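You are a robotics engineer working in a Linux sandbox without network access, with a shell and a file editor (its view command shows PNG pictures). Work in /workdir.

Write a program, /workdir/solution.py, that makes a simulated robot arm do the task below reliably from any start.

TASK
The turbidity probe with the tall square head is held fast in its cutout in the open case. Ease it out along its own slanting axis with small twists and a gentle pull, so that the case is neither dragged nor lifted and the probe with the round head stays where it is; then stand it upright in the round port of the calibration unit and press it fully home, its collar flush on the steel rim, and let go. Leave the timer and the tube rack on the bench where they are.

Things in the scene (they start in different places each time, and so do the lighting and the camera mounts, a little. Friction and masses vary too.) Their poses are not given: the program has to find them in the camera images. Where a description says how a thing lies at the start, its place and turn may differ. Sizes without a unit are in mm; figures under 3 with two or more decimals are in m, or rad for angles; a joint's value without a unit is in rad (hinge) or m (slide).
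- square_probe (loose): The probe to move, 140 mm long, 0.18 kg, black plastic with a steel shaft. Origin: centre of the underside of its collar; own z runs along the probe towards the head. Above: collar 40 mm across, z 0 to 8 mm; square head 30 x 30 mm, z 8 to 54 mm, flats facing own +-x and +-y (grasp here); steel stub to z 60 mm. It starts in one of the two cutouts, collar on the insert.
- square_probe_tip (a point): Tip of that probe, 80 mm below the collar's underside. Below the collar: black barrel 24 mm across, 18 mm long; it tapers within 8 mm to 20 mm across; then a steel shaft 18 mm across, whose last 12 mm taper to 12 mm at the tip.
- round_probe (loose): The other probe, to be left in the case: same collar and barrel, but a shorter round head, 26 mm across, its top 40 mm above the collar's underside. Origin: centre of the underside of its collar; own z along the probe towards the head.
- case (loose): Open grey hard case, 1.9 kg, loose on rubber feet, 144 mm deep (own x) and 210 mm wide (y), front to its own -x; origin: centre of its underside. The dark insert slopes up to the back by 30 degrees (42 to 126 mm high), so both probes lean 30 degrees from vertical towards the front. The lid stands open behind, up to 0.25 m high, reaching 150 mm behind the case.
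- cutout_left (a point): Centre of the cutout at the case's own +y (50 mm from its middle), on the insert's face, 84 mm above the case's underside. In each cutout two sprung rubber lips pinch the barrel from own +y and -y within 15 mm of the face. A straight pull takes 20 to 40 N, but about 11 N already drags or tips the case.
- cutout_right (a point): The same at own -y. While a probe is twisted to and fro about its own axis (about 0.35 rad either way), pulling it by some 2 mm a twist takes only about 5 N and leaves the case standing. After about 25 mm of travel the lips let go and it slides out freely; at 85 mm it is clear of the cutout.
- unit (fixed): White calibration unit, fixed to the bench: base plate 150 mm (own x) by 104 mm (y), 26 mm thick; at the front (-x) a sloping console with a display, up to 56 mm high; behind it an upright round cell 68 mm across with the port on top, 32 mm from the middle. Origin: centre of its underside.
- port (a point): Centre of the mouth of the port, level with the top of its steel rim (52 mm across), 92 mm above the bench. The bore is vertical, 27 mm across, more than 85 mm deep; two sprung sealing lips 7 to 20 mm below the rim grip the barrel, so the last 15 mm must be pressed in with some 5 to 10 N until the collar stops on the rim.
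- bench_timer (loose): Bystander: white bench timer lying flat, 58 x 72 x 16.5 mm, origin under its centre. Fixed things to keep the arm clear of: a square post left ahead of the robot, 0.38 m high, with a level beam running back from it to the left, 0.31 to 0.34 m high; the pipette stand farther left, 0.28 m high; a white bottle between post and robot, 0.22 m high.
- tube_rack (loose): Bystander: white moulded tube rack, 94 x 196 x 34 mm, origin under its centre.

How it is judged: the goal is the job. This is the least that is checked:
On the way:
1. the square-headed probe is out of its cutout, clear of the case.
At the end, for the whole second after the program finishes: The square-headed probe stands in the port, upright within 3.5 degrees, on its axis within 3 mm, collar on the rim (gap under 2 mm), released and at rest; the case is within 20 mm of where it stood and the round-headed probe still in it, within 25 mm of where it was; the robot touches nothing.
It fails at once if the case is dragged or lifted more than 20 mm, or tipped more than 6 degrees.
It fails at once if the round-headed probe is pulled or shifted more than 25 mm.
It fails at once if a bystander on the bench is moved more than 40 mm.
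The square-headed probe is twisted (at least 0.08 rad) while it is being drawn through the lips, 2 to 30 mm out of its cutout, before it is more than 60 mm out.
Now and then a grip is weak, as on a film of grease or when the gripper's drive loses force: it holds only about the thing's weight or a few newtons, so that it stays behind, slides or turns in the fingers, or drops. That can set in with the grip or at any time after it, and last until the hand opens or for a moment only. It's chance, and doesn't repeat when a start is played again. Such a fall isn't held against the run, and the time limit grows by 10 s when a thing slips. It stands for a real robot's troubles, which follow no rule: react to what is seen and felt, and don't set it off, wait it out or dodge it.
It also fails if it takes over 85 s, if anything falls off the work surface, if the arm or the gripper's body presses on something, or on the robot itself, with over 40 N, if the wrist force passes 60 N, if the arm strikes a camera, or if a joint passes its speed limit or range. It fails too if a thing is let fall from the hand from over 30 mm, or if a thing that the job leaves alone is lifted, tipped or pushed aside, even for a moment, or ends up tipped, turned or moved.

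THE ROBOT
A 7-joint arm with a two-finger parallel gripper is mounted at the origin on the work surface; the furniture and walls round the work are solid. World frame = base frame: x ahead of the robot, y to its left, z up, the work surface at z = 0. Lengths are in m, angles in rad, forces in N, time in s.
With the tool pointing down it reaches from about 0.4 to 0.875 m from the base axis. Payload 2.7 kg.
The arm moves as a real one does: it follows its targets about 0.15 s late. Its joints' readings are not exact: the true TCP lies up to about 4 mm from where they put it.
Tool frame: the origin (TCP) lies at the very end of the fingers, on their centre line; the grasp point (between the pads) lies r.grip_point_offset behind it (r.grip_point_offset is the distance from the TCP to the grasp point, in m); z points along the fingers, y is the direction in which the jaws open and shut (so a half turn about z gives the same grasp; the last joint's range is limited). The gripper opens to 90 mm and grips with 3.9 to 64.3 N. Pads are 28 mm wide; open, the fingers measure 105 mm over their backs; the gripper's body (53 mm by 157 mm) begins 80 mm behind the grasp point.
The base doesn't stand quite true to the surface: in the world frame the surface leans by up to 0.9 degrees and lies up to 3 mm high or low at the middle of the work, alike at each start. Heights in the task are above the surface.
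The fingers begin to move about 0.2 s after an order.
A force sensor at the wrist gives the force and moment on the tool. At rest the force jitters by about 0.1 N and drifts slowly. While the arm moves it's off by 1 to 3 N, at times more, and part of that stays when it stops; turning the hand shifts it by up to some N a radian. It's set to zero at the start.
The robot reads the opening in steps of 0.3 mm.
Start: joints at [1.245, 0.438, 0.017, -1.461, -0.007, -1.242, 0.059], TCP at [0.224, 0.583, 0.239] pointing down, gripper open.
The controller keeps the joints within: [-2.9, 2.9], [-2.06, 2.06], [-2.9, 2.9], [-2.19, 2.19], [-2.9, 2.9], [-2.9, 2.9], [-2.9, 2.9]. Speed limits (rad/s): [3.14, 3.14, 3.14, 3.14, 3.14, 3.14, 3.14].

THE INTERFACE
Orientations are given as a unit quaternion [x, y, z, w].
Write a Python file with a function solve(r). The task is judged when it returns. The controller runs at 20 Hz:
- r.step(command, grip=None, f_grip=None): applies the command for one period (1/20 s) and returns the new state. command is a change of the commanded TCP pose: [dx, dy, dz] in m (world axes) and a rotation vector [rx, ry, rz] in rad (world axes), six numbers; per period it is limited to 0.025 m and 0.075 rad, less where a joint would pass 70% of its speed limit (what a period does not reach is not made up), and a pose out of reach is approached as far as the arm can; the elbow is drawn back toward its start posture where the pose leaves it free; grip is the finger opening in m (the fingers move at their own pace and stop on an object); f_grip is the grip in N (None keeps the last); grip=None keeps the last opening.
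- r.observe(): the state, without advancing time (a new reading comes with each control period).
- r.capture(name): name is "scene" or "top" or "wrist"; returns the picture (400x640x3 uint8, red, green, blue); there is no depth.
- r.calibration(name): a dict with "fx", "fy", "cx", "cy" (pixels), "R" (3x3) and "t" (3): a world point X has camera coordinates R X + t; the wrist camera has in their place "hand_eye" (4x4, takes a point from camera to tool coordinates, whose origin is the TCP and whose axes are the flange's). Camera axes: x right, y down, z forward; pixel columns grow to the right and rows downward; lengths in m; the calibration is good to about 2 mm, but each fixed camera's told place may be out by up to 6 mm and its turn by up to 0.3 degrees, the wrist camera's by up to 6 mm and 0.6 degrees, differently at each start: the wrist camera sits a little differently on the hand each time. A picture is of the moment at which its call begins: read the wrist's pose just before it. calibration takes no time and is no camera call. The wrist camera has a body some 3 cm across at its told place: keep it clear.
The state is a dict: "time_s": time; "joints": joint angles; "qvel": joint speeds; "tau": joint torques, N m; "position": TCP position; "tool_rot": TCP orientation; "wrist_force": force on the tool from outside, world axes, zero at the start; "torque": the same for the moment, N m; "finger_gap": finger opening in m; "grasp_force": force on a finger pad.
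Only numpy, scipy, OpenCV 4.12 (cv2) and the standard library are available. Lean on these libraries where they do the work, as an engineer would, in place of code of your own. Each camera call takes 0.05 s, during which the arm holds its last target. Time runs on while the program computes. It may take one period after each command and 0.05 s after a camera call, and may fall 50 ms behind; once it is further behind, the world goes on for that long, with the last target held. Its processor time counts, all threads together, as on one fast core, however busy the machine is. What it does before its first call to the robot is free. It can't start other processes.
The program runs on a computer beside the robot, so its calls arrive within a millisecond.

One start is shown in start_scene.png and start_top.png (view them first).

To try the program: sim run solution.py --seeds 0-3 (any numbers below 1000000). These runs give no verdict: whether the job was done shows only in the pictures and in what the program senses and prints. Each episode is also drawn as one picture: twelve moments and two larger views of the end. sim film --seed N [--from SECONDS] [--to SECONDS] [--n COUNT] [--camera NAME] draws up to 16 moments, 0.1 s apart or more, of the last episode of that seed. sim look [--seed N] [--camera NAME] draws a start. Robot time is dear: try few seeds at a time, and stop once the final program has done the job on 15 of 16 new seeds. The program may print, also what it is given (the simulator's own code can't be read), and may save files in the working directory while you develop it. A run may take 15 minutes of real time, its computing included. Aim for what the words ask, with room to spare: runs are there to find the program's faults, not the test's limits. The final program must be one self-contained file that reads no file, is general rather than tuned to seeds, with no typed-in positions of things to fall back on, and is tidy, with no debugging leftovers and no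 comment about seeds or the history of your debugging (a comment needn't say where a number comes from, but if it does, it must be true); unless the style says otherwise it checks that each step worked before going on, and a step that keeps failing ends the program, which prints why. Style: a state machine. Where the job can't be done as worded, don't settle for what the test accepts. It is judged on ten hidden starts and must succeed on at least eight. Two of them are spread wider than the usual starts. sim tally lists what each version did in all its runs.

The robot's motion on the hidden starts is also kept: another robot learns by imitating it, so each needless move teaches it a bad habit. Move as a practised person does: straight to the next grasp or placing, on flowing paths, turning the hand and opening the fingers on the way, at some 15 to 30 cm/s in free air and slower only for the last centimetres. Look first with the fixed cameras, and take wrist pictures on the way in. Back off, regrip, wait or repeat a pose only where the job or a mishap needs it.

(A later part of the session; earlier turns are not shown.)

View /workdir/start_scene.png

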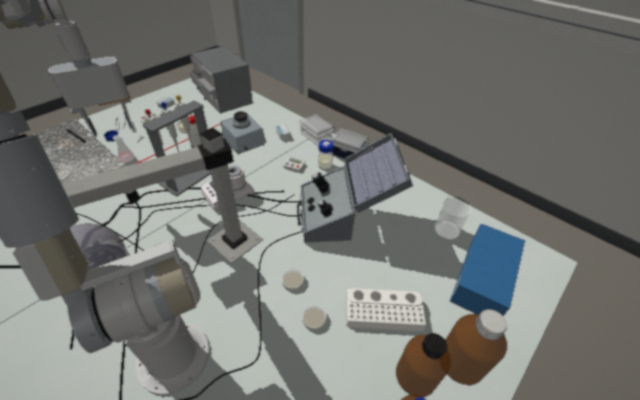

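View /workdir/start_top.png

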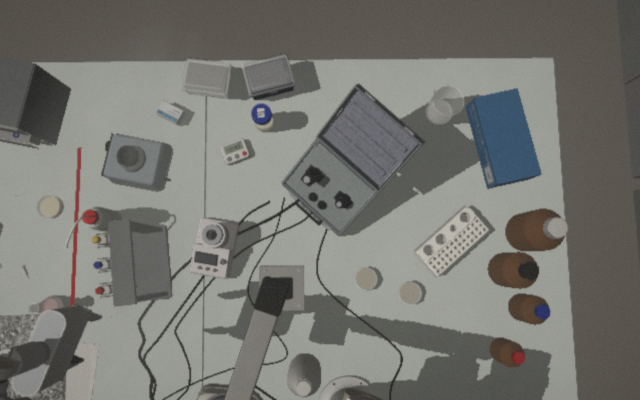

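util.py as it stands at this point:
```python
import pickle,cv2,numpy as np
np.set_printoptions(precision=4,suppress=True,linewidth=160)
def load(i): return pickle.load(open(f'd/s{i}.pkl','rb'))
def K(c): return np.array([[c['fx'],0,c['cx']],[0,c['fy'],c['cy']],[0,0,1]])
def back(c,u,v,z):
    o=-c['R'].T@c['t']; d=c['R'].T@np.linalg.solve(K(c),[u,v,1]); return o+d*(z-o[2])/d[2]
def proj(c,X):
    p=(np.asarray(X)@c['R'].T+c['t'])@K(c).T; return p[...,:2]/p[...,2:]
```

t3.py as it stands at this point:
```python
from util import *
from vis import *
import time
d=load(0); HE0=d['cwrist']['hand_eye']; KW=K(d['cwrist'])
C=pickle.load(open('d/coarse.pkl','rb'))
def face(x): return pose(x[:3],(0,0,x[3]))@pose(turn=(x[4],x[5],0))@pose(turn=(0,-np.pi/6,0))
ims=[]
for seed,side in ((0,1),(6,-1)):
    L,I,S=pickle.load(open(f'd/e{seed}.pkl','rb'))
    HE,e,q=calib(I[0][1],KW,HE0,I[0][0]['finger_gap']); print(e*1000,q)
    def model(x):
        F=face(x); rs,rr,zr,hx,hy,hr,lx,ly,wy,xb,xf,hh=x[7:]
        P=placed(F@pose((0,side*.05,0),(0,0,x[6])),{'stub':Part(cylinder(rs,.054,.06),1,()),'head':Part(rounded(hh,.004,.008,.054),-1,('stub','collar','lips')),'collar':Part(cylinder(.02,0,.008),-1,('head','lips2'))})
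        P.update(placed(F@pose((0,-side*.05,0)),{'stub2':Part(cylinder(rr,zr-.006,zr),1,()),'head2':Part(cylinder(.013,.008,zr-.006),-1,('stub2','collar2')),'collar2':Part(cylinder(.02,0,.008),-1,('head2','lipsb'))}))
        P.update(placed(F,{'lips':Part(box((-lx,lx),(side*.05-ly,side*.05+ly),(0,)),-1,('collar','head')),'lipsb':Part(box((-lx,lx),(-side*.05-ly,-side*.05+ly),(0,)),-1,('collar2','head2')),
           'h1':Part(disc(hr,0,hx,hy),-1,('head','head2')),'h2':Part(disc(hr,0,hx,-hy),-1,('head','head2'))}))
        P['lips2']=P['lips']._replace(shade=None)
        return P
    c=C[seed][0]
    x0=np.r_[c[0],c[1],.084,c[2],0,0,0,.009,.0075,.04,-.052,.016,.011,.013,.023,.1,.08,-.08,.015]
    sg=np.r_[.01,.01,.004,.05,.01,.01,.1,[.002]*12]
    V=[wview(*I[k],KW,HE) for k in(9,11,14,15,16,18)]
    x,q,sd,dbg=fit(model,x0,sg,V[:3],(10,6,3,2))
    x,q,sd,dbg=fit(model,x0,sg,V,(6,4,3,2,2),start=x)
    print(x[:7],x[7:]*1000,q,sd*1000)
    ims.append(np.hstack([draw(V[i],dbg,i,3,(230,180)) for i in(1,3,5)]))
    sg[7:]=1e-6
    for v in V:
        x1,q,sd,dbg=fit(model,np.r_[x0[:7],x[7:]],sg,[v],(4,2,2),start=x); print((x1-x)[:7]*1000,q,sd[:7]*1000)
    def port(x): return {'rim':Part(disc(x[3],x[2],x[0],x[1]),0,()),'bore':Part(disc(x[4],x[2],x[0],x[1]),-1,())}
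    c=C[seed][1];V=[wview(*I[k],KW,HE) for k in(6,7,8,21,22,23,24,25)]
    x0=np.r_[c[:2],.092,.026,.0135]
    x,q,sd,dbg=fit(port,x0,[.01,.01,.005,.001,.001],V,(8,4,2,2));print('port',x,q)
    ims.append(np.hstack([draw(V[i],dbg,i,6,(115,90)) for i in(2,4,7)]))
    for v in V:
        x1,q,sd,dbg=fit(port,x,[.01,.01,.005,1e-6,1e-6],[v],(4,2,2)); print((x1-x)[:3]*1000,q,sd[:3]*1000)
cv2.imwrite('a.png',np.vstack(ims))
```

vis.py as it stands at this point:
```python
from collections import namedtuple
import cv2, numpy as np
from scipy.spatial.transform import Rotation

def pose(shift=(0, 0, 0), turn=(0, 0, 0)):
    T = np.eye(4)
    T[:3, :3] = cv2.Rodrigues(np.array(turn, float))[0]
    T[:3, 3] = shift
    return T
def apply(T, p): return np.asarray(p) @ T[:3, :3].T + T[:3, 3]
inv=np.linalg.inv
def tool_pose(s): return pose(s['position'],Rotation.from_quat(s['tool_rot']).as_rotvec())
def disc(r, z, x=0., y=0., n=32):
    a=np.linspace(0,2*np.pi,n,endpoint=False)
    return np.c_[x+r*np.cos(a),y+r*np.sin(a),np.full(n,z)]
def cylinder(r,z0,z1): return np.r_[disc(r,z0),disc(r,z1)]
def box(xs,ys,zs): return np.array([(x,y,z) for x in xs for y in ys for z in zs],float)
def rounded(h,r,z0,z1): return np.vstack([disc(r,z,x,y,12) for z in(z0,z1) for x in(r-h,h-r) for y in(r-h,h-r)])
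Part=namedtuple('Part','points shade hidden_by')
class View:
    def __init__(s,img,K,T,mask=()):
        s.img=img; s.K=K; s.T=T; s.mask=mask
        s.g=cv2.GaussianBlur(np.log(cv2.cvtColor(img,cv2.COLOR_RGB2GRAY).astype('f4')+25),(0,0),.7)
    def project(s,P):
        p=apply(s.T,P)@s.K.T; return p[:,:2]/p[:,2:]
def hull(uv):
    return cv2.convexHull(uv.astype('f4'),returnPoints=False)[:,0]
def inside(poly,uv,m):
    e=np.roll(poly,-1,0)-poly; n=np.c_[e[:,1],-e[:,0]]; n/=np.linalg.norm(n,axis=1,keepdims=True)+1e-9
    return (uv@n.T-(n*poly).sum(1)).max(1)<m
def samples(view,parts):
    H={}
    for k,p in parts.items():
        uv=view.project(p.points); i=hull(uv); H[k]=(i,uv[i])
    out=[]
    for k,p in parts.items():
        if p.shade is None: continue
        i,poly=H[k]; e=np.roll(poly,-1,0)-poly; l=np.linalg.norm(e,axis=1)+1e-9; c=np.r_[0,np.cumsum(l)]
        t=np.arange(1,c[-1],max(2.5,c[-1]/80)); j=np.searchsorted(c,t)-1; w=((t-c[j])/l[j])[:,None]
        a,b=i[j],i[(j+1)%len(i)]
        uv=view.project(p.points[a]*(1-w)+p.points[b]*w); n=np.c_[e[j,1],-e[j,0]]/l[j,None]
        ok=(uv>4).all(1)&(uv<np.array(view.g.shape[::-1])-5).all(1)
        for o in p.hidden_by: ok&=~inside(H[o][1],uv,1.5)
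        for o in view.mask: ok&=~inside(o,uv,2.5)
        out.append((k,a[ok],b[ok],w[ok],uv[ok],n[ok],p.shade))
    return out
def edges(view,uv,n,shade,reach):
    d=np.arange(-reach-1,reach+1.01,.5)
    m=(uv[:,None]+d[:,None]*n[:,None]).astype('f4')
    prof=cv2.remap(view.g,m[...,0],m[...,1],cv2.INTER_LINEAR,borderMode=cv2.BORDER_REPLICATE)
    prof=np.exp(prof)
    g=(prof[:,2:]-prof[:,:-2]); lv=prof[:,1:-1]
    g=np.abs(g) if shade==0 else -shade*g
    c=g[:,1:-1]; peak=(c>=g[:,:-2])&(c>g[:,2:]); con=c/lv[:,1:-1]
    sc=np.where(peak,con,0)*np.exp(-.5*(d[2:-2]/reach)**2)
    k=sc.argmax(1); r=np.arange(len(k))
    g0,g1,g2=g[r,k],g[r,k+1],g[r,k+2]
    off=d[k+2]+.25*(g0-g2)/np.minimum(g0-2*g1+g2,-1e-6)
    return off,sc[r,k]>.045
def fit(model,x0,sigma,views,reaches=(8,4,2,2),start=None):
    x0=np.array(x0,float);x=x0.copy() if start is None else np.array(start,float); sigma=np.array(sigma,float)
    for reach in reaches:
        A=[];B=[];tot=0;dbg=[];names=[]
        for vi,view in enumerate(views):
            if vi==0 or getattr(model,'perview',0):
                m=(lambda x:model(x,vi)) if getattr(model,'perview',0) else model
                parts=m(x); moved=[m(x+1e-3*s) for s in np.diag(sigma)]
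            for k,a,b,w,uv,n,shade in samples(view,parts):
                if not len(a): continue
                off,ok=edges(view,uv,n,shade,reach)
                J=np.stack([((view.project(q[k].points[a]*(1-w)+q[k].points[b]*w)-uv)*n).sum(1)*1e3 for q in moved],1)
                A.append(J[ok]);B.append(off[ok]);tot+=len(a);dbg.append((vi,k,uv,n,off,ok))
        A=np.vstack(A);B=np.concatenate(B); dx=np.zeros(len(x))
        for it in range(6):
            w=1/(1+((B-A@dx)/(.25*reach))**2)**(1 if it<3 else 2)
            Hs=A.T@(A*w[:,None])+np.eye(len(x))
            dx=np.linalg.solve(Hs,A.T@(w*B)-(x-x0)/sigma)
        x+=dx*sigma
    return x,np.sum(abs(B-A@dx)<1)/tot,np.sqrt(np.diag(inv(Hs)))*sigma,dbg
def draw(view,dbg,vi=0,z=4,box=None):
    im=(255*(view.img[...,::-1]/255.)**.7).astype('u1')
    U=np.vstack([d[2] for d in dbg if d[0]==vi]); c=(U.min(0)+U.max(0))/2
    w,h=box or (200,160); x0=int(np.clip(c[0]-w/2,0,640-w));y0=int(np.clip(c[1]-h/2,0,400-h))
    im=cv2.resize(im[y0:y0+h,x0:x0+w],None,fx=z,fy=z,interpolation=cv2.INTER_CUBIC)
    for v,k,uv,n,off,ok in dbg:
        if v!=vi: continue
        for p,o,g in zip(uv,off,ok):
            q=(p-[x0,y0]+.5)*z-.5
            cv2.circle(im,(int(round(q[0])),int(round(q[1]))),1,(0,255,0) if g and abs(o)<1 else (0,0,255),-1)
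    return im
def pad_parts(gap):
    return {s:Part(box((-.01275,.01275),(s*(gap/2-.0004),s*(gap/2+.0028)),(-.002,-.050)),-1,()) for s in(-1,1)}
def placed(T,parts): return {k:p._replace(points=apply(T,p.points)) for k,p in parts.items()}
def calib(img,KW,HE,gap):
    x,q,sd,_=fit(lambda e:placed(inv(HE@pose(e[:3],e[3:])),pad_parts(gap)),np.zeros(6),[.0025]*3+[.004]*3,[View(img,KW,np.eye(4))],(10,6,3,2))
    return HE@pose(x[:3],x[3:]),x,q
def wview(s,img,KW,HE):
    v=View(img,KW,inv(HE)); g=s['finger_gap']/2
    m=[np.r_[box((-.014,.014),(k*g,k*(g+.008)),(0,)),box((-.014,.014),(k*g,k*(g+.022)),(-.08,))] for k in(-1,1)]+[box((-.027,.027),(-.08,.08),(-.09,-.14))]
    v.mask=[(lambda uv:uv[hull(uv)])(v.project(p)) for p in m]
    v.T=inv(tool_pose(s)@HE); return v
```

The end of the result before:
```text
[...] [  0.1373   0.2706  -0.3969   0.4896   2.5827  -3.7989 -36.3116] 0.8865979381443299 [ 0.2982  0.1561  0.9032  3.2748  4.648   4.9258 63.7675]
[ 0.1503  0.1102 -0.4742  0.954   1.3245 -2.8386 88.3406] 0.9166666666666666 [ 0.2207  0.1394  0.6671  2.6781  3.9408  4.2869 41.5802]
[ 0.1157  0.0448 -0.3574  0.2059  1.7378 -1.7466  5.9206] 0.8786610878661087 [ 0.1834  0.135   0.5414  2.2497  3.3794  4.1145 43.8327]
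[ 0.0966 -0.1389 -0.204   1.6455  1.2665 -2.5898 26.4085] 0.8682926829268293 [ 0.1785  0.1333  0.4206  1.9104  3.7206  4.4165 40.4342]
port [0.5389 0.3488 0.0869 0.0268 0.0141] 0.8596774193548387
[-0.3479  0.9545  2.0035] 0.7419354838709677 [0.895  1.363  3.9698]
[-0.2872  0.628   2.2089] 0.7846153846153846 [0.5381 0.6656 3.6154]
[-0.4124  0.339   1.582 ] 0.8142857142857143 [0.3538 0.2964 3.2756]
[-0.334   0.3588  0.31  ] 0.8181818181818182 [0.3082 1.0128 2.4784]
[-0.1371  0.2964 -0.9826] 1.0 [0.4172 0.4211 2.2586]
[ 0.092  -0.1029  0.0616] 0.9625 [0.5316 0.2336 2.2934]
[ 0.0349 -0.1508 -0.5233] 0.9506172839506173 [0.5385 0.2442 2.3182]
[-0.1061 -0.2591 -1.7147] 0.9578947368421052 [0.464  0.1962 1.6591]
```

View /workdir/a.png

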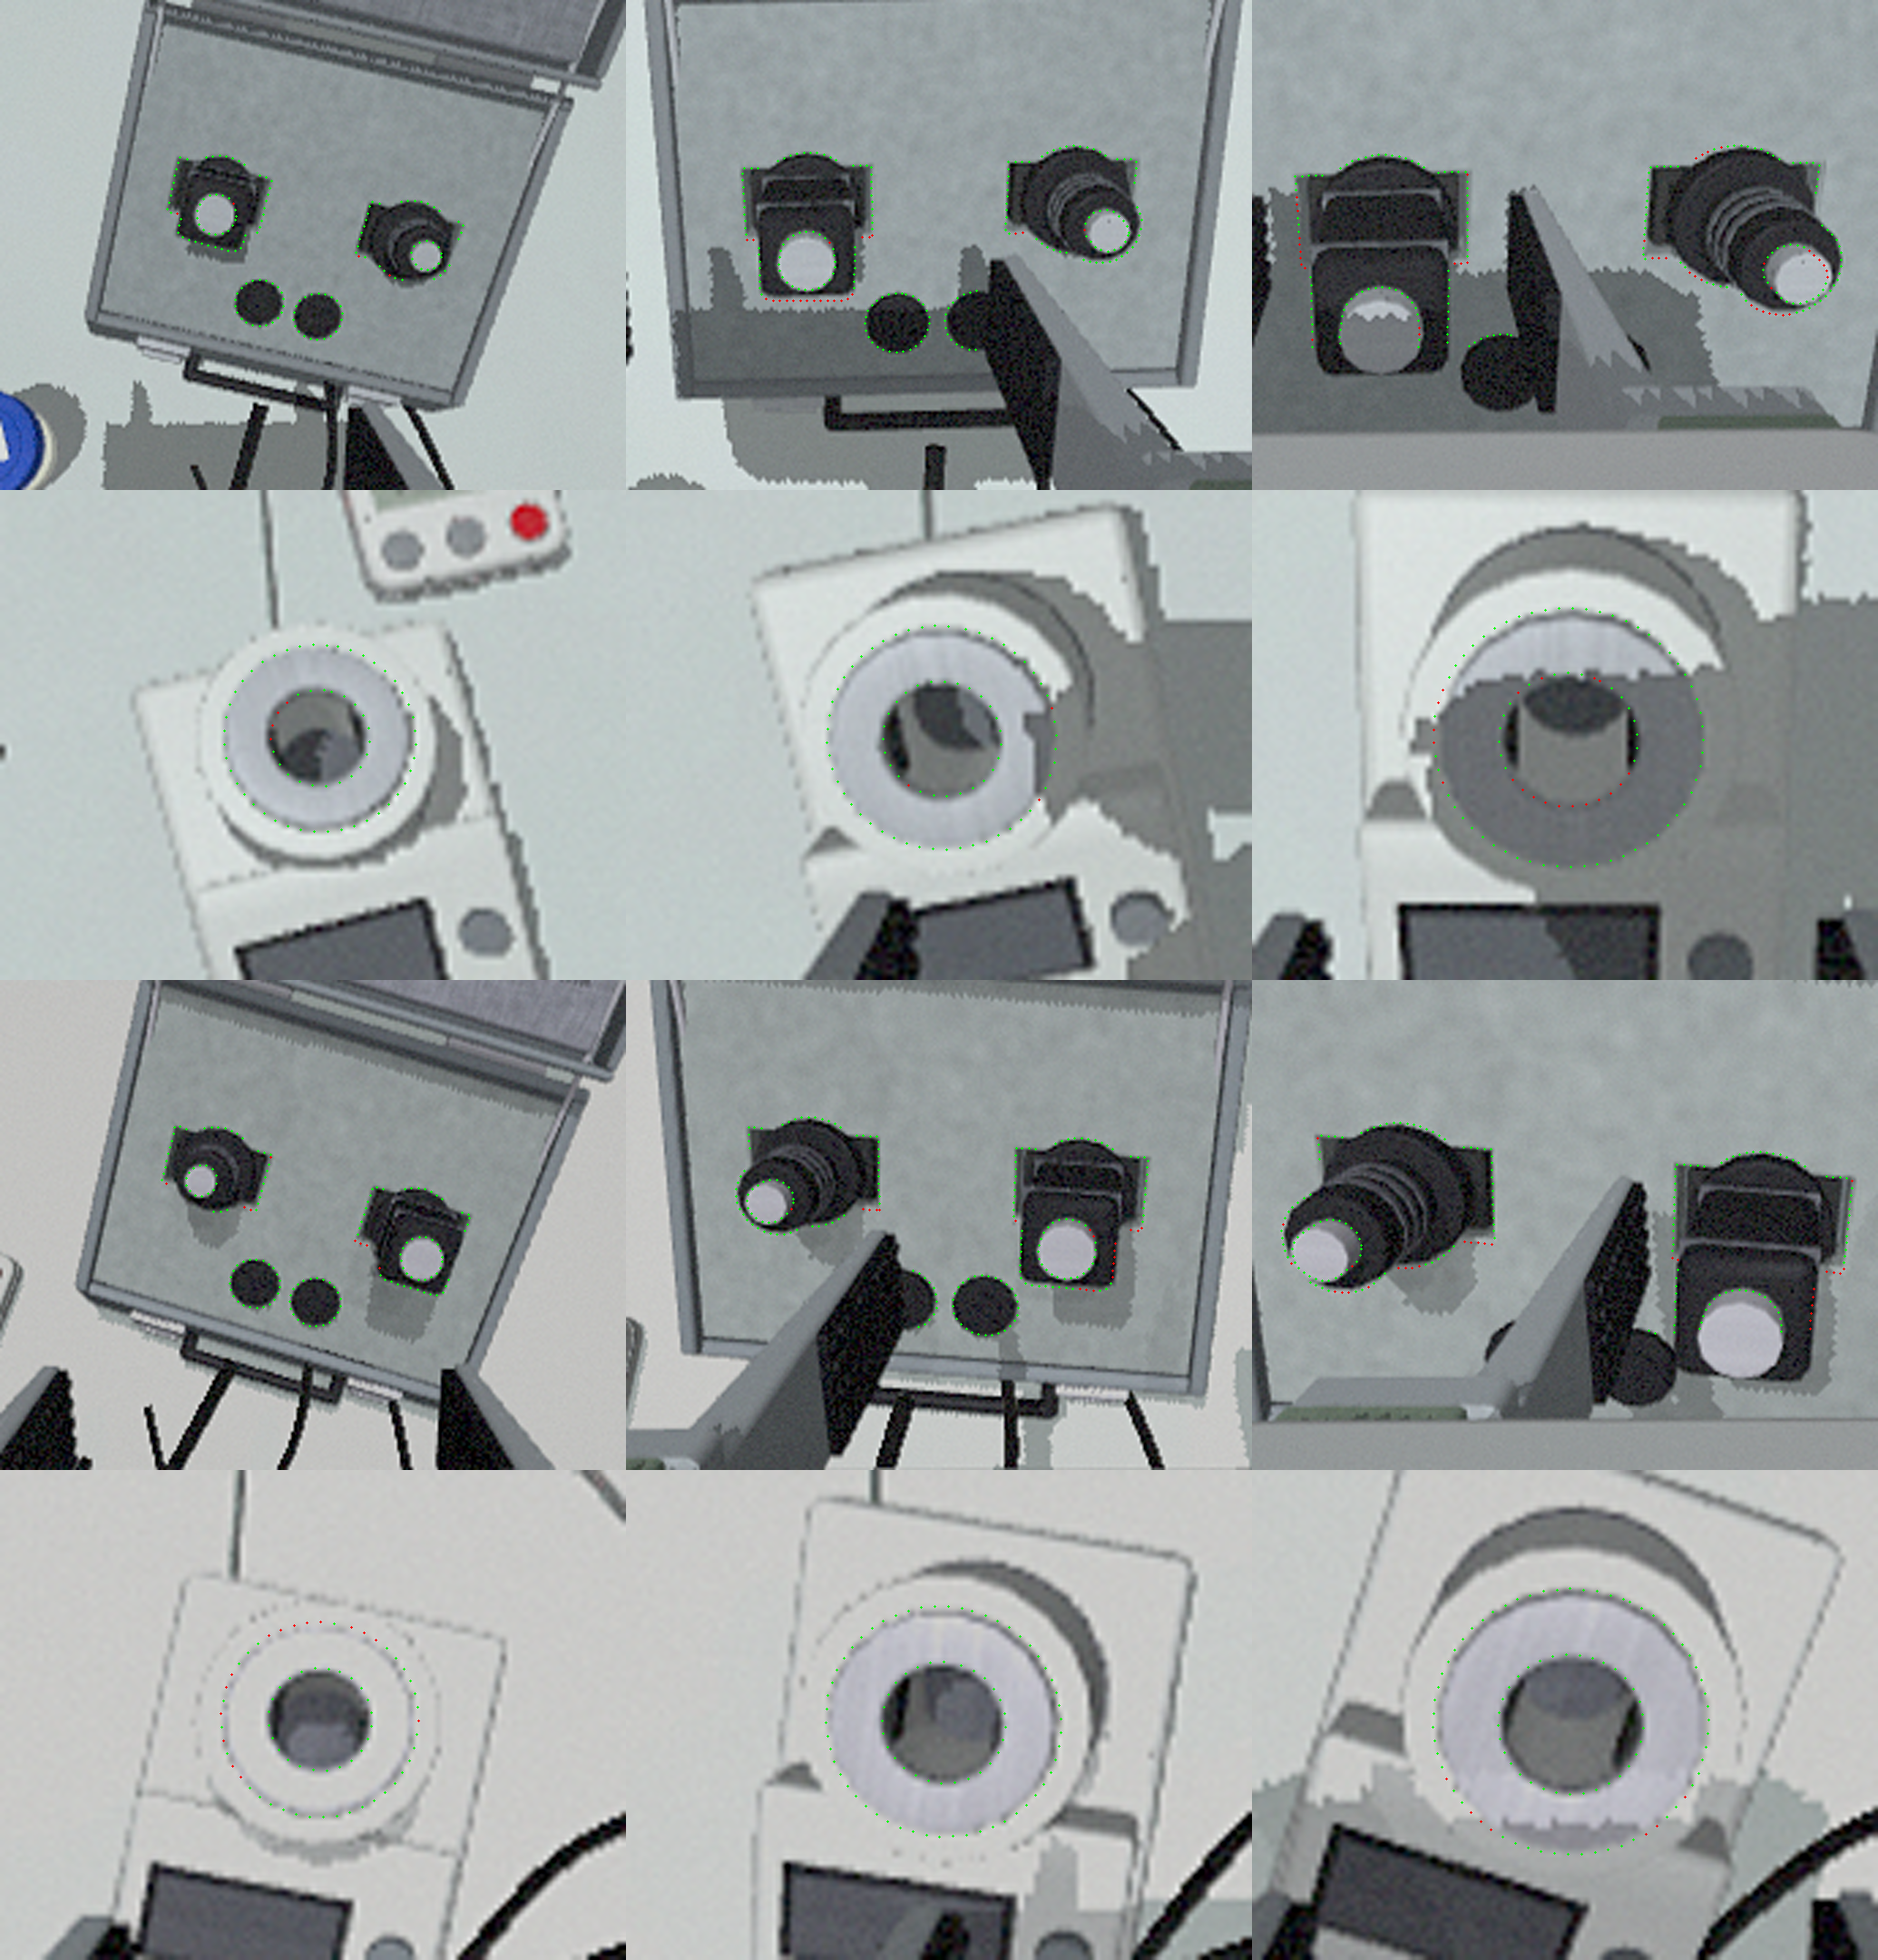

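```bash
cd /workdir; sed -e 's/disc(hr,0,hx,hy)/np.r_[disc(hr,0,hx,hy),disc(hr,wy,hx,hy)]/; s/disc(hr,0,hx,-hy)/np.r_[disc(hr,0,hx,-hy),disc(hr,wy,hx,-hy)]/; s/.023,.1,.08,-.08,/.023,.003,.0,.0,/; s/(side\*.05-ly,side\*.05+ly),(0,)/(side*.05-ly,side*.05+ly),(xb,)/;s/(-side\*.05-ly,-side\*.05+ly),(0,)/(-side*.05-ly,-side*.05+ly),(xb,)/; s/rounded(hh,.004,.008,.054)/rounded(hh,.004,.008,.054+xf)/' t3.py > t4.py; python3 t4.py | grep -A0 '^\[ 0\.[56].*100\|^\[ 0\.[56][0-9]* .*\] \[' | cut -c1-260
python3 - <<'E'
from util import *
d=load(0)
def tri(*obs):
    A=[];b=[]
    for c,u,v in obs:
        o=-c['R'].T@c['t']; r=c['R'].T@np.linalg.solve(K(c),[u,v,1]); r/=np.linalg.norm(r); M=np.eye(3)-np.outer(r,r);A.append(M);b.append(M@o)
    return np.linalg.lstsq(np.vstack(A),np.hstack(b),rcond=None)[0]
T,S=d['ctop'],d['cscene']
print('blue',tri((T,170+368/4-.4,70+368/4-.4),(S,170+505/4-.4,100+210/4-.4)))
print('post',tri((T,835/3,150+430/3),(S,170+165/4,100+110/4)))
print('wash',tri((T,285/3,150+178/3),(S,170+82/4,100+62/4)))
print('vortex',tri((T,410/3,150+3/3),(S,170+277/4,100+45/4)))
for u,v in((355,448),(420,442),(340,192),(405,188),(310,402),(300,246)): print(back(T,u/3,150+v/3,.28))
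print(back(T,528/3,150+420/3,.03),back(T,515/3,150+208/3,.03))
E
```

```text
[ 0.6057  0.0372  0.0802 -0.9347  0.      0.0054 -0.015 ] [  8.5013   6.2775  40.1157 -50.3835  15.9234  12.4773  13.8186  24.2731   2.4859  -1.725   -3.3047  15.2077] 0.9326837909654562 [ 0.1162  0.1453  0.3929  1.4174  2.1679  3.1113 14.8346  0.094   0.131  
--
[ 0.5977  0.0443  0.0821 -0.7748 -0.0025  0.0035 -0.0001] [  8.3086   6.4157  38.7675 -50.377   15.994   12.5896  13.6978  24.329    2.6169  -1.9353  -3.6014  15.1565] 0.9616390584132519 [ 0.1241  0.1161  0.3306  1.2965  1.8193  3.0628 13.7068  0.1001  0.1135 
blue [0.626  0.2328 0.0958]
post [0.3163 0.1672 0.3826]
wash [0.4992 0.6286 0.1403]
vortex [0.6469 0.5403 0.1216]
[0.2986 0.5095 0.28  ]
[0.3028 0.4641 0.28  ]
[0.4788 0.528  0.28  ]
[0.4818 0.4818 0.28  ]
[0.3305 0.5425 0.28  ]
[0.4402 0.5547 0.28  ]
[0.3    0.4564 0.03  ] [0.4832 0.4737 0.03  ]
```

```bash
cd /workdir; cat > solution.py <<'E'
"""Ease the square-headed probe out of its case and seat it in the calibration unit.

The top camera finds the case and the port.  The wrist camera, checked against the finger pads,
refines both on the way in and watches the probe in the fingers.  Every contact is made under
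the wrist force sensor.  Poses are 4x4 matrices; units are m, rad, N and s.
"""
from collections import namedtuple

import cv2
import numpy as np
from numpy.linalg import inv, norm
from scipy.interpolate import BSpline
from scipy.spatial.transform import Rotation

PERIOD = 0.05
LAG = 0.15

# The things.
SLOPE = np.pi / 6           # of the insert
CUTOUT_HEIGHT = 0.084
CUTOUT_SIDE = 0.05
PORT_HEIGHT = 0.092
TIP = 0.080                 # below the collar
HEAD_WIDTH = 0.030
LIPS_TRAVEL = 0.026         # drawn this far, the probe is through the lips
CLEAR_TRAVEL = 0.095        # and this far, it is out of the cutout

# The grasp.  The hand leans less than the probe, which keeps the wrist away from the post.
GRASP_HEIGHT = 0.030        # of the grasp point above the collar's underside
GRASP_LEAN = np.radians(15)
OPENING = 0.056
GRIP_FORCE = 55.0

# The motion.
SPEED = 0.26
CREEP = 0.04
ACCELERATION = 0.6
TURN_ARM = 0.3              # a radian of turn counts as this much path
CRUISE_HEIGHT = 0.34        # of the TCP over the pipette stand
CARRY_HEIGHT = 0.16         # of the probe's tip over the round probe and the jar
TWIST = 0.35
TWIST_PERIODS = 16
PULL = 5.0
PULL_LIMIT = 8.0
PRESS = 18.0
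BUMP = 8.0
MAX_TRIES = 4


class Failure(Exception):
    """The job cannot go on; the message says why."""


# ---------------------------------------------------------------------------------- geometry

def pose(shift=(0, 0, 0), turn=(0, 0, 0)):
    matrix = np.eye(4)
    matrix[:3, :3] = cv2.Rodrigues(np.array(turn, float))[0]
    matrix[:3, 3] = shift
    return matrix


def along(distance, twist=0.0):
    """A screw motion on a frame's own z axis."""
    return pose((0, 0, distance), (0, 0, twist))


def apply(matrix, points):
    return np.asarray(points) @ matrix[:3, :3].T + matrix[:3, 3]


def difference(to, start):
    """Shift and rotation vector, in world axes, that lead from one pose to another."""
    turn = Rotation.from_matrix(to[:3, :3] @ start[:3, :3].T).as_rotvec()
    return np.r_[to[:3, 3] - start[:3, 3], turn]


def moved(start, change):
    """The pose that lies a `difference` away from start."""
    matrix = pose(start[:3, 3] + change[:3], change[3:])
    matrix[:3, :3] = matrix[:3, :3] @ start[:3, :3]
    return matrix


def shifted(start, shift):
    return pose(shift) @ start


def bowed(start, end, height):
    """A pose halfway between two, swung out so that a path through it curves round the post."""
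    middle = moved(start, difference(end, start) / 2)
    radius = max(norm(start[:2, 3]), norm(end[:2, 3]), 0.6)
    middle[:2, 3] *= 1.06 * radius / norm(middle[:2, 3])
    middle[2, 3] = height
    return middle


# ---------------------------------------------------------------------------------- outlines

# A convex solid.  Its outline is darker inside (shade -1), brighter (+1), either (0) or not
# used (None), and does not show where it falls within the parts named in hidden_by.
Part = namedtuple("Part", "points shade hidden_by", defaults=((),))


def disc(radius, z, x=0.0, y=0.0, corners=24):
    angle = np.linspace(0, 2 * np.pi, corners, endpoint=False)
    return np.c_[x + radius * np.cos(angle), y + radius * np.sin(angle), np.full(corners, z)]


def cylinder(radius, z0, z1, x=0.0, y=0.0):
    return np.r_[disc(radius, z0, x, y), disc(radius, z1, x, y)]


def box(xs, ys, zs):
    return np.array([(x, y, z) for x in xs for y in ys for z in zs], float)


def placed(matrix, parts):
    return {name: part._replace(points=apply(matrix, part.points)) for name, part in parts.items()}


HEAD = np.vstack([cylinder(0.004, 0.008, 0.0505, x, y)[::3]
                  for x in (-0.011, 0.011) for y in (-0.011, 0.011)])
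PROBE_TOP = {
    "stub": Part(cylinder(0.0084, 0.054, 0.060), 1),
    "head": Part(HEAD, -1, ("stub", "collar", "lips")),
    "collar": Part(cylinder(0.020, 0, 0.008), -1, ("head",)),
}
PROBE = {
    **PROBE_TOP,
    "barrel": Part(np.r_[cylinder(0.012, -0.018, 0), disc(0.010, -0.026)], None),
    "shaft": Part(np.r_[cylinder(0.009, -0.068, -0.026), disc(0.006, -TIP)], 0,
                  ("collar", "head", "barrel")),
}
ROUND_PROBE = {
    "round stub": Part(cylinder(0.0063, 0.034, 0.040), 1),
    "round head": Part(cylinder(0.013, 0.008, 0.033), -1, ("round stub", "round collar")),
    "round collar": Part(cylinder(0.020, 0, 0.008), -1, ("round head", "round lips")),
}
LIPS = box((-0.0138, 0.0138), (-0.0243, 0.0243), (-0.0018,))
CAPS = {name: Part(cylinder(0.0125, 0, 0.0025, -0.0504, y), -1, ("head", "round head"))
        for name, y in (("left cap", 0.016), ("right cap", -0.016))}
PORT = {
    "rim": Part(disc(0.0266, 0), -1, tuple(PROBE)),
    "bore": Part(disc(0.0138, 0), -1, tuple(PROBE)),
}


def pad_parts(gap):
    return {side: Part(box((-0.01275, 0.01275),
                           (side * (gap / 2 - 0.0004), side * (gap / 2 + 0.0028)),
                           (-0.002, -0.050)), -1) for side in (-1, 1)}


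def hand_solids(gap):
    """The fingers and the gripper's body, which hide what is behind them."""
    fingers = [np.r_[box((-0.014, 0.014), (side * gap / 2, side * (gap / 2 + 0.008)), (0,)),
                     box((-0.014, 0.014), (side * gap / 2, side * (gap / 2 + 0.022)), (-0.08,))]
               for side in (-1, 1)]
    return fingers + [box((-0.027, 0.027), (-0.08, 0.08), (-0.09, -0.14))]


def insert_pose(case):
    """The insert's face, z along the probes, from the case's (x, y, z, yaw, roll, pitch)."""
    return (pose(case[:3], (0, 0, case[3])) @ pose(turn=(case[4], case[5], 0))
            @ pose(turn=(0, -SLOPE, 0)))


def case_parts(case, side, travel, twist):
    """The insert with both probes, the square one in the cutout on `side`."""
    face = insert_pose(case)
    own, other = (face @ pose((0, s * CUTOUT_SIDE, 0)) for s in (side, -side))
    return {
        **placed(face, CAPS),
        **placed(own, {"lips": Part(LIPS, -1, ("collar", "head"))}),
        **placed(own @ along(travel, twist), PROBE_TOP),
        **placed(other, {"round lips": Part(LIPS, -1, ("round collar", "round head", "head")),
                         **ROUND_PROBE}),
    }


# ---------------------------------------------------------------------------------- vision

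class View:
    """A picture with the camera that took it."""

    def __init__(self, picture, calibration, camera_pose, solids=()):
        gray = cv2.cvtColor(picture, cv2.COLOR_RGB2GRAY).astype(np.float32)
        self.gray = cv2.GaussianBlur(gray + 25, (0, 0), 0.7)
        intrinsic = np.array([[calibration["fx"], 0, calibration["cx"]],
                              [0, calibration["fy"], calibration["cy"]], [0, 0, 1]])
        self.projection = intrinsic @ inv(camera_pose)[:3]
        self.blind = [self.outline(points)[1] for points in solids]

    def project(self, points):
        pixels = points @ self.projection[:, :3].T + self.projection[:, 3]
        return pixels[:, :2] / pixels[:, 2:]

    def outline(self, points):
        """The indices and pixels of the points on a convex solid's outline."""
        pixels = self.project(points)
        index = cv2.convexHull(pixels.astype(np.float32), returnPoints=False)[:, 0]
        return index, pixels[index]

    def edges(self, pixels, normals, shade, reach):
        """How far along each normal the best edge lies, and whether there is one."""
        offsets = np.arange(-reach - 1, reach + 1.01, 0.5)
        grid = (pixels[:, None] + offsets[:, None] * normals[:, None]).astype(np.float32)
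        profile = cv2.remap(self.gray, grid, None, cv2.INTER_LINEAR, None, cv2.BORDER_REPLICATE)
        slope = profile[:, 2:] - profile[:, :-2]
        slope = -shade * slope if shade else np.abs(slope)
        inner, offsets = slope[:, 1:-1], offsets[2:-2]
        score = np.where((inner >= slope[:, :-2]) & (inner > slope[:, 2:]), inner, 0)
        score = score / profile[:, 2:-2] * np.exp(-0.5 * (offsets / reach) ** 2)
        row, best = np.arange(len(score)), score.argmax(1)
        before, peak, after = (slope[row, best + k] for k in range(3))
        fraction = 0.25 * (before - after) / np.minimum(before - 2 * peak + after, -1e-6)
        return offsets[best] + fraction, score[row, best] > 0.045


def sides(polygon):
    """Lengths and outward normals of a convex polygon's sides."""
    side = np.roll(polygon, -1, 0) - polygon
    length = norm(side, axis=1) + 1e-9
    return length, np.c_[side[:, 1], -side[:, 0]] / length[:, None]


def within(polygon, pixels, margin):
    normals = sides(polygon)[1]
    return (pixels @ normals.T - (normals * polygon).sum(1)).max(1) < margin


def outline_samples(view, parts):
    """For each part: name, weights of its points in each visible sample, pixels, normals."""
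    outlines = {name: view.outline(part.points) for name, part in parts.items()}
    for name, part in parts.items():
        if part.shade is None:
            continue
        index, polygon = outlines[name]
        length, normals = sides(polygon)
        run = np.r_[0, np.cumsum(length)]
        marks = np.arange(1, run[-1], max(2.5, run[-1] / 80))
        side = np.searchsorted(run, marks) - 1
        share = (marks - run[side]) / length[side]
        weights = np.zeros((len(marks), len(part.points)))
        weights[np.arange(len(marks)), index[side]] = 1 - share
        weights[np.arange(len(marks)), np.roll(index, -1)[side]] += share
        pixels = view.project(weights @ part.points)
        shown = ((pixels > 4) & (pixels < np.array(view.gray.shape[::-1]) - 5)).all(1)
        for cover in view.blind + [outlines[n][1] for n in part.hidden_by if n in outlines]:
            shown &= ~within(cover, pixels, 1.5)
        if shown.any():
            yield name, weights[shown], pixels[shown], normals[side][shown]


Fit = namedtuple("Fit", "value match count")


def fit_outline(view, model, guess, spread, reaches=(6, 3, 2)):
    """Fit the parameters of model(parameters) -> parts to the picture's edges.

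    Robust Gauss-Newton; `spread` is the standard deviation of the guess.  Gives the parameters,
    the share of the visible outline that lies on an edge, and the number of such samples.
    """
    guess, spread = np.array(guess, float), np.array(spread, float)
    scaled, unit = np.zeros(len(guess)), np.eye(len(guess))
    for reach in reaches:
        value = guess + scaled * spread
        parts = model(value)
        nudged = [model(value + 1e-3 * step) for step in np.diag(spread)]
        rows, errors, total = [np.zeros((0, len(guess)))], [np.zeros(0)], 0
        for name, weights, pixels, normals in outline_samples(view, parts):
            offsets, found = view.edges(pixels, normals, parts[name].shade, reach)
            slopes = [((view.project(weights @ other[name].points) - pixels) * normals).sum(1)
                      for other in nudged]
            rows.append(1e3 * np.transpose(slopes)[found])
            errors.append(offsets[found])
            total += len(pixels)
        jacobian, errors, step = np.vstack(rows), np.concatenate(errors), np.zeros(len(guess))
        for power in (1, 1, 1, 2, 2, 2):
            weight = (1 + ((errors - jacobian @ step) / (0.25 * reach)) ** 2) ** -power
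            step = np.linalg.solve(jacobian.T @ (jacobian * weight[:, None]) + unit,
                                   jacobian.T @ (weight * errors) - scaled)
        scaled += step
    count = int(np.sum(np.abs(errors - jacobian @ step) < 1))
    return Fit(guess + scaled * spread, count / max(total, 1), count)


def case_from_above(x, y):
    """Log brightness of the case in plan, about the middle of its insert."""
    shade = np.where((x > -0.072) & (abs(y) < 0.105), 0.55, 1.1)
    shade[np.hypot(x + 0.005, abs(y) - CUTOUT_SIDE) < 0.021] = 0.2
    shade[np.hypot(x + 0.045, abs(y) - 0.016) < 0.012] = 0.2
    return np.log(shade)


def unit_from_above(x, y):
    """Log brightness of the calibration unit in plan, about its port: display, rim and bore."""
    shade = np.where((abs(x + 0.060) < 0.014) & (abs(y - 0.006) < 0.029), 0.4, 1.0)
    shade[np.hypot(x, y) < 0.026] = 0.85
    shade[np.hypot(x, y) < 0.0135] = 0.4
    return np.log(shade)


def search_plan(view, drawing, height, centre, radius):
    """The best places (x, y, yaw) for a drawing in the top picture, rectified at a height."""
    cell, corner, size = 0.003, np.array([0.25, -0.45]), (230, 370)

    def detail(image):
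        image = image.astype(np.float32)
        return cv2.GaussianBlur(image, (0, 0), 0.7) - cv2.GaussianBlur(image, (0, 0), 4)

    to_world = np.array([[cell, 0, corner[0]], [0, cell, corner[1]], [0, 0, height], [0, 0, 1]])
    plan = detail(cv2.warpPerspective(np.log(view.gray), view.projection @ to_world, size,
                                      flags=cv2.INTER_LINEAR | cv2.WARP_INVERSE_MAP,
                                      borderMode=cv2.BORDER_REPLICATE))
    half = int(radius / cell)
    u, v = np.meshgrid(*[np.arange(-half, half + 1) * cell] * 2)
    found = []
    for yaw in np.radians(np.arange(-120, 121, 5)):
        c, s = np.cos(yaw), np.sin(yaw)
        template = detail(drawing(c * u + s * v + centre, c * v - s * u))
        _, score, _, at = cv2.minMaxLoc(cv2.matchTemplate(plan, template, cv2.TM_CCOEFF_NORMED))
        place = corner + (np.array(at) + half) * cell - centre * np.array([c, s])
        found.append((score, *place, yaw))
    places = []
    for _, *place in sorted(found, reverse=True):
        if all(norm(np.subtract(place, other)[:2]) > 0.02 for other in places):
            places.append(place)
    return places[:5]


def find_case(view):
    """The case's parameters and the side of the square probe, from the top picture."""
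    x, y, yaw = search_plan(view, case_from_above, CUTOUT_HEIGHT, 0.0, 0.12)[0]
    rest = (x, y, CUTOUT_HEIGHT, yaw, 0, 0)
    fits = {side: fit_outline(view, lambda case: case_parts(case, side, 0, 0), rest,
                              (0.005, 0.005, 1e-4, 0.06, 1e-4, 1e-4), (3, 2, 2))
            for side in (-1, 1)}
    side = max(fits, key=lambda s: fits[s].match)
    if fits[side].match < 0.6:
        raise Failure("the case with its two probes is not in the top picture")
    return fits[side].value, side


def find_port(view):
    """The port's mouth, from the top picture."""
    for x, y, _ in search_plan(view, unit_from_above, PORT_HEIGHT, -0.03, 0.06):
        fit = fit_outline(view, lambda at: placed(pose(at), {"bore": PORT["bore"]}),
                          (x, y, PORT_HEIGHT), (0.005, 0.005, 1e-4), (3, 2))
        if fit.match > 0.7:
            return fit.value
    raise Failure("the port is not in the top picture")


# ---------------------------------------------------------------------------------- the arm

class Arm:
    """The robot, driven by absolute poses, with a tared force and a self-checked wrist camera."""

    def __init__(self, robot):
        self.robot = robot
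        self.state = robot.observe()
        self.target = self.tool
        self.opening = None
        self.zero = np.zeros(3)
        self.lens = robot.calibration("wrist")
        self.hand_eye = np.array(self.lens["hand_eye"])

    @property
    def tool(self):
        return pose(self.state["position"], Rotation.from_quat(self.state["tool_rot"]).as_rotvec())

    @property
    def force(self):
        return self.state["wrist_force"] - self.zero

    @property
    def gap(self):
        return self.state["finger_gap"]

    def tare(self):
        self.zero = np.array(self.state["wrist_force"])

    def step(self, target=None):
        """One period towards a pose, within the controller's limits."""
        change = np.zeros(6) if target is None else difference(target, self.target)
        change /= max(1.0, norm(change[:3]) / 0.024, norm(change[3:]) / 0.074)
        self.target = moved(self.target, change)
        self.state = self.robot.step(change, grip=self.opening, f_grip=GRIP_FORCE)

    def wait(self, done, seconds):
        """Hold still until done(); False if the time runs out first."""
        for _ in range(round(seconds / PERIOD)):
            self.step()
            if done():
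                return True
        return False

    def top_view(self):
        camera = self.robot.calibration("top")
        to_camera = np.eye(4)
        to_camera[:3, :3], to_camera[:3, 3] = camera["R"], camera["t"]
        return View(self.robot.capture("top"), camera, inv(to_camera))

    def wrist_view(self):
        self.state = self.robot.observe()
        picture, tool = self.robot.capture("wrist"), self.tool
        return View(picture, self.lens, tool @ self.hand_eye,
                    [apply(tool, solid) for solid in hand_solids(self.gap)])

    def calibrate_camera(self):
        """Correct the wrist camera's mount by where it sees the finger pads."""
        view = View(self.robot.capture("wrist"), self.lens, np.eye(4))
        pads = pad_parts(self.gap)

        def mount(error):
            return self.hand_eye @ pose(error[:3], error[3:])

        fit = fit_outline(view, lambda error: placed(inv(mount(error)), pads), np.zeros(6),
                          [0.0025] * 3 + [0.004] * 3, (10, 6, 3, 2))
        if fit.match < 0.5:
            raise Failure("the wrist camera does not see the finger pads")
        self.hand_eye = mount(fit.value)

    def glide(self, route, look=None, stop=None, creep=0.0, end_speed=0.0, start_speed=0.0):
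        """Follow a smooth curve from the present target by the poses of route() to its last.

        look(distance left) is offered a wrist picture every few periods and may change what
        route() gives; the curve follows gradually.  The last `creep` metres are slow.
        Returns False if stop(distance left) cut the motion short.
        """
        start = self.target

        def controls():
            return np.array([difference(p, start) for p in [start, *route()]])

        points = controls()
        degree = min(2, len(points) - 1)
        knots = np.r_[[0] * degree, np.linspace(0, 1, len(points) - degree + 1), [1] * degree]
        grid = np.linspace(0, 1, 300)
        steps = np.diff(BSpline(knots, points, degree)(grid), axis=0)
        run = np.r_[0, np.cumsum(np.maximum(norm(steps[:, :3], axis=1),
                                            TURN_ARM * norm(steps[:, 3:], axis=1)) + 1e-9)]
        done, speed, since_look = 0.0, start_speed, 0
        while done < run[-1]:
            left = run[-1] - done
            since_look += 1
            looking = look is not None and since_look >= 5
            periods = 1.5 if look is not None and since_look in (1, 5) else 1.0
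            braking = min(np.sqrt(end_speed ** 2 + ACCELERATION * left),
                          np.sqrt(CREEP ** 2 + 1.5 * ACCELERATION * max(left - creep, 0))
                          if creep else SPEED)
            speed = min(SPEED, speed + ACCELERATION * PERIOD * periods, braking)
            done = min(done + speed * PERIOD * periods, run[-1])
            points += (0.3 if done < run[-1] else 1.0) * (controls() - points)
            self.step(moved(start, BSpline(knots, points, degree)(np.interp(done, run, grid))))
            if stop is not None and stop(run[-1] - done):
                return False
            if looking:
                look(run[-1] - done)
                since_look = 0
        return True


# ---------------------------------------------------------------------------------- the job

class Job:
    """The state machine.  Each state returns the next one, or None when the job is done."""

    def __init__(self, robot):
        self.arm = Arm(robot)
        self.grasp = (along(GRASP_HEIGHT) @ pose(turn=(0, GRASP_LEAN, 0))
                      @ pose(turn=(np.pi, 0, 0)) @ along(robot.grip_point_offset))
        self.held = inv(self.grasp)     # the probe in the tool frame
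        self.case = self.side = self.port = None
        self.travel = self.twist = 0.0  # of the probe in its cutout
        self.sightings = 0
        self.tries = {}

    def run(self):
        state = self.survey
        while state is not None:
            state = state()

    def retry(self, trouble, state):
        """Go to a recovery state, unless the same trouble keeps coming back."""
        self.tries[trouble] = self.tries.get(trouble, 0) + 1
        if self.tries[trouble] > MAX_TRIES:
            raise Failure(f"{trouble}, again and again")
        print(f"{self.arm.state['time_s']:.1f} s: {trouble}")
        return state

    # What is known.

    def in_cutout(self, travel, twist):
        """The probe's pose when drawn and twisted by so much."""
        return insert_pose(self.case) @ pose((0, self.side * CUTOUT_SIDE, 0)) @ along(travel, twist)

    def in_port(self, height):
        """The probe's pose with its collar so far above the rim and the jaws in line with the
        base, where the gripper's body is clear of both the post and the pipette stand."""
        yaw = np.arctan2(self.port[1], self.port[0]) - np.pi / 2
        return pose(self.port, (0, 0, yaw)) @ along(height)

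    def hand_for(self, probe):
        return probe @ inv(self.held)

    def probe(self):
        return self.arm.tool @ self.held

    def holding(self):
        return abs(self.arm.gap - HEAD_WIDTH) < 0.004

    # What is seen.

    def see_case(self, view):
        rest = np.r_[self.case[:4], 0, 0]
        fit = fit_outline(view, lambda case: case_parts(case, self.side, self.travel, self.twist),
                          rest, (0.005, 0.005, 0.003, 0.03, 0.004, 0.004),
                          (3, 2) if self.sightings else (8, 4, 2))
        if fit.match > 0.7 and fit.count > 80:
            self.case = fit.value
            self.sightings += 1

    def see_port(self, view, probe=None):
        cover = {} if probe is None else {name: part._replace(shade=None)
                                          for name, part in placed(probe, PROBE).items()}
        fit = fit_outline(view, lambda at: {**placed(pose(at), PORT), **cover}, self.port,
                          (0.005, 0.005, 0.001))
        if fit.match > 0.7 and fit.count > 40:
            self.port = fit.value

    def see_slide(self, view):
        """How far the fingers have slid up the head while the probe is in its cutout."""
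        probe = self.probe()
        fit = fit_outline(view, lambda d: placed(probe @ pose(d), PROBE_TOP), np.zeros(3),
                          (0.0004, 0.0004, 0.005), (10, 4, 2))
        if fit.match > 0.5:
            self.held = self.held @ along(fit.value[2])
        return self.slid()

    def slid(self):
        return -(self.grasp @ self.held)[2, 3]

    def see_held(self, view):
        """Measure how the free probe sits in the fingers; False if it is not seen there."""
        tool = self.arm.tool

        def held(change):
            return (self.held @ along(GRASP_HEIGHT) @ pose(change[:3], (change[3], change[4], 0))
                    @ along(-GRASP_HEIGHT))

        fit = fit_outline(view, lambda change: placed(tool @ held(change), PROBE), np.zeros(5),
                          (0.001, 0.0003, 0.004, 0.005, 0.05), (8, 4, 2))
        if fit.match > 0.55:
            self.held = held(fit.value)
        return fit.match > 0.55

    # The states.

    def survey(self):
        top = self.arm.top_view()
        self.arm.calibrate_camera()
        self.case, self.side = find_case(top)
        self.port = find_port(top)
        return self.reach

    def reach(self):
        """Over the pipette stand and the unit, then down the probe's axis onto its head."""
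        arm = self.arm
        lift = shifted(arm.target, (0, 0, CRUISE_HEIGHT - arm.target[2, 3]))

        def route():
            line = [self.in_cutout(travel, 0) @ self.grasp for travel in (0.13, 0.06, 0)]
            return [lift, bowed(lift, line[0], CRUISE_HEIGHT), *line]

        def look(left):
            view = arm.wrist_view()
            if left < 0.45:
                self.see_case(view)
            if left > 0.3:
                self.see_port(view)

        def blind(left):
            return left < 0.08 and not self.sightings

        arm.opening = OPENING
        if not arm.glide(route, look, blind, creep=0.02):
            raise Failure("the wrist camera does not find the square probe in the case")
        return self.grip

    def grip(self):
        arm = self.arm
        arm.wait(lambda: norm(arm.state["qvel"]) < 0.03, 0.3)
        arm.tare()
        arm.opening = 0.0
        arm.wait(lambda: arm.state["grasp_force"] > 0.8 * GRIP_FORCE, 1.0)
        self.held = inv(arm.tool) @ self.in_cutout(self.travel, self.twist)
        if not self.holding():
            return self.retry("the fingers did not close on the head", self.regrip)
        return self.ease_out

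    def regrip(self):
        """Open, find the probe where it stayed in its cutout, and take it afresh."""
        arm = self.arm
        arm.opening = OPENING
        arm.wait(lambda: arm.gap > OPENING - 0.004, 1.0)
        view = arm.wrist_view()
        fits = [fit_outline(view, lambda p: placed(self.in_cutout(*p), PROBE_TOP),
                            (travel, self.twist), (0.005, 0.05))
                for travel in np.arange(0, self.travel + 0.012, 0.006)]
        best = max(fits, key=lambda fit: fit.count)
        if best.match < 0.5:
            raise Failure("the probe is no longer to be seen in its cutout")
        self.travel, self.twist = best.value
        arm.glide(lambda: [self.in_cutout(self.travel, self.twist) @ self.grasp])
        return self.grip

    def ease_out(self):
        """Twist to and fro, drawing a little with each twist, as much as the pull allows."""
        arm = self.arm
        bite, give = 0.002, np.zeros(3)
        drawn = self.travel
        hand = inv(self.in_cutout(drawn, self.twist)) @ arm.target
        axis = self.in_cutout(0, 0)[:3, 2]
        for _ in range(30):
            goal = -TWIST if self.twist > 0 else TWIST
            periods = max(8, round(TWIST_PERIODS * abs(goal - self.twist) / (2 * TWIST)))
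            ease = (1 - np.cos(np.linspace(0, np.pi, periods + 1))) / 2
            pulls = []
            for turn in np.diff(ease) * (goal - self.twist):
                pull = -arm.force @ axis
                pulls.append(pull)
                self.twist += turn
                if pull < PULL_LIMIT:
                    drawn += bite * abs(turn) / (2 * TWIST)
                give += 2e-5 * (arm.force + pull * axis)
                arm.step(shifted(self.in_cutout(drawn, self.twist) @ hand, give))
            slid = self.see_slide(arm.wrist_view())
            self.travel = (inv(self.in_cutout(0, 0)) @ self.probe())[2, 3]
            if slid > 0.004 or not self.holding():
                return self.retry("the head slipped in the fingers", self.regrip)
            if self.travel > LIPS_TRAVEL:
                return self.carry
            bite = np.clip(bite + 0.0003 * (PULL - np.mean(pulls)), 0.001, 0.0035)
        raise Failure("the probe does not come out of its cutout")

    def carry(self):
        """Straight out of the cutout, then over to the port, standing the probe up on the way."""
        arm = self.arm
        out = [arm.target @ self.held @ along(travel - self.travel) @ inv(self.held)
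               for travel in (CLEAR_TRAVEL - 0.02, CLEAR_TRAVEL + 0.06)]
        above = CARRY_HEIGHT - PORT_HEIGHT + TIP

        def route():
            line = [self.hand_for(self.in_port(h)) for h in (above, TIP + 0.035, TIP + 0.012)]
            return [*out, bowed(out[1], line[0], line[0][2, 3]), *line]

        def look(left):
            view = arm.wrist_view()
            if left < 0.3:
                self.see_held(view)
                self.see_port(view, self.probe())

        if not arm.glide(route, look, lambda left: not self.holding(), creep=0.015,
                         end_speed=CREEP):
            raise Failure("the probe fell")
        return self.insert

    def insert(self):
        """Down the bore, giving way sideways, and press until the collar stops on the rim."""
        arm = self.arm
        arm.tare()
        height, give, pressed = TIP + 0.012, np.zeros(3), 0
        for _ in range(200):
            push = arm.force[2]
            actual = self.probe()[2, 3] - self.port[2]
            if push > BUMP and actual > 0.03:
                raise Failure("bump")
            pressed = pressed + 1 if push > PRESS - 3 else 0
            if pressed >= 4:
                return self.release
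            fast = np.clip(2.0 * (height - 0.002), 0.012, 0.06)
            height -= PERIOD * fast * np.clip((PRESS - push) / 8, -1, 1)
            give[:2] += 4e-5 * arm.force[:2]
            arm.step(shifted(self.hand_for(self.in_port(height)), give))
        raise Failure("no seat")

    def release(self):
        arm = self.arm
        arm.opening = OPENING
        arm.wait(lambda: arm.gap > HEAD_WIDTH + 0.012, 1.0)
        away = shifted(arm.target, (0, 0, 0.07))
        arm.glide(lambda: [away])
        arm.wrist_view()
        return None


def solve(r):
    try:
        Job(r).run()
    except Failure as failure:
        print(f"Stopped: {failure}.")
E
cat > dev.py <<'E'
import numpy as np, pickle, sys, os, traceback, time
src=open('solution.py').read()
S={'__name__':'sol'}; exec(compile(src,'solution.py','exec'),S)
class Rec:
    def __init__(s,r): s.r=r; s.L=[]; s.I=[]; s.F=[]; s.grip_point_offset=r.grip_point_offset; s.state=''; s.job=None
    def observe(s): return s.r.observe()
    def calibration(s,n): return s.r.calibration(n)
    def capture(s,n):
        st=s.r.observe(); im=s.r.capture(n); s.I.append((n,st,im,s.state)); return im
    def step(s,c,**k):
        if HOOK: k=HOOK(s,k)
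        st=s.r.step(c,**k); s.L.append((st,s.job.arm.target.copy(),s.state,s.job.arm.zero,s.job.held)); return st
HOOK=None
if os.path.exists('hook.py'):
    H={}; exec(open('hook.py').read(),H); HOOK=H['hook']
def solve(r):
    R=Rec(r); job=S['Job'](R); R.job=job
    fo=S['fit_outline']
    def f(view,model,*a,**k):
        o=fo(view,model,*a,**k); R.F.append((len(R.I)-1,sys._getframe(1).f_code.co_name,tuple(o),view.projection,view.blind,{n:tuple(p) for n,p in model(o.value).items()})); return o
    S['fit_outline']=f
    key='%05d'%(abs(r.calibration('top')['t'][0]*1e7)%100000)
    st=job.survey; out=[]
    try:
        while st is not None:
            R.state=st.__name__; out.append('%s@%.1f'%(R.state,r.observe()['time_s'])); st=st()
    except S['Failure'] as e: print('FAILURE',e)
    except BaseException: print(traceback.format_exc()[-700:]); raise
    finally:
        print('key',key,' '.join(out))
        pickle.dump(dict(L=R.L,I=R.I,F=R.F,case=job.case,side=job.side,port=job.port,he=job.arm.hand_eye,cal={n:r.calibration(n) for n in('top','scene','wrist')}),open(f'd/k{key}.pkl','wb'))
E
cat > go.sh <<'E'
sim run dev.py --seeds $1 > run.log; grep -v 'drawn, picture' run.log | sed 's/(forces smoothed[^)]*)//'
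python3 - <<'P'
import re,os
for b in re.split(r'(?m)^(?=seed \d+:)',open('run.log').read()):
    m=re.match(r'seed (\d+):',b); k=re.search(r'key (\d+)',b)
    if m and k and os.path.exists(f'd/k{k[1]}.pkl'): os.rename(f'd/k{k[1]}.pkl',f'd/r{m[1]}.pkl')
P
E
cat > t5.py <<'E'
from util import *
import solution as S, time
truth={0:1,1:1,2:1,3:-1,4:1,5:1,6:-1,7:-1,8:-1,9:-1,10:-1,11:1,12:-1,13:-1,14:-1,15:-1}
fo=S.fit_outline
def f(*a,**k):
    o=fo(*a,**k); print('%.2f'%o.match,end=' '); return o
S.fit_outline=f
for i in range(16):
    d=load(i);c=d['ctop'];T=np.eye(4);T[:3,:3]=c['R'];T[:3,3]=c['t'];t=time.time()
    v=S.View(d['top'],c,np.linalg.inv(T))
    try: a=S.find_case(v);b=S.find_port(v); print(i,a[0][:4],a[1]==truth[i],b,'%.2f'%(time.time()-t))
    except S.Failure as e: print(e)
E
python3 t5.py
```

```text
0.69 0.96 1.00 0 [ 0.6085  0.0356  0.084  -0.9454] True [0.5919 0.3676 0.092 ] 0.15
0.70 0.95 1.00 1 [ 0.5915  0.1032  0.084  -0.5157] True [0.5519 0.3619 0.092 ] 0.14
0.69 0.97 1.00 2 [ 0.5838  0.0392  0.084  -0.8977] True [0.6023 0.3714 0.092 ] 0.14
0.94 0.66 1.00 3 [ 0.5664  0.0279  0.084  -0.687 ] True [0.3993 0.349  0.092 ] 0.14
0.69 0.95 1.00 4 [ 0.6197  0.0585  0.084  -0.9111] True [0.5914 0.2789 0.092 ] 0.14
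0.68 0.94 1.00 5 [ 0.6153  0.0835  0.084  -0.8148] True [0.4654 0.3014 0.092 ] 0.14
0.93 0.69 1.00 6 [ 0.5987  0.0403  0.084  -0.7688] True [0.5394 0.3448 0.092 ] 0.14
0.93 0.65 1.00 7 [ 0.6053  0.0921  0.084  -0.8507] True [0.5347 0.2905 0.092 ] 0.14
0.95 0.69 1.00 8 [ 0.5822  0.0981  0.084  -0.5938] True [0.5292 0.3762 0.092 ] 0.14
0.95 0.70 1.00 9 [ 0.6277  0.0391  0.084  -0.6011] True [0.5317 0.3672 0.092 ] 0.14
0.91 0.66 1.00 10 [ 0.6269  0.0322  0.084  -0.8802] True [0.5251 0.2972 0.092 ] 0.14
0.58 0.95 1.00 11 [ 0.5611  0.0552  0.084  -0.9341] True [0.5301 0.331  0.092 ] 0.15
0.92 0.64 1.00 12 [ 0.5777  0.0998  0.084  -0.87  ] True [0.5166 0.2955 0.092 ] 0.15
0.64 0.96 1.00 13 [ 0.6248  0.0897  0.084  -0.8239] False [0.5283 0.3038 0.092 ] 0.15
0.95 0.70 0.79 14 [ 0.6166  0.0504  0.084  -0.559 ] True [0.554  0.2957 0.092 ] 0.15
0.95 0.69 1.00 15 [ 0.6077  0.0879  0.084  -0.9241] True [0.5964 0.2955 0.092 ] 0.15
```

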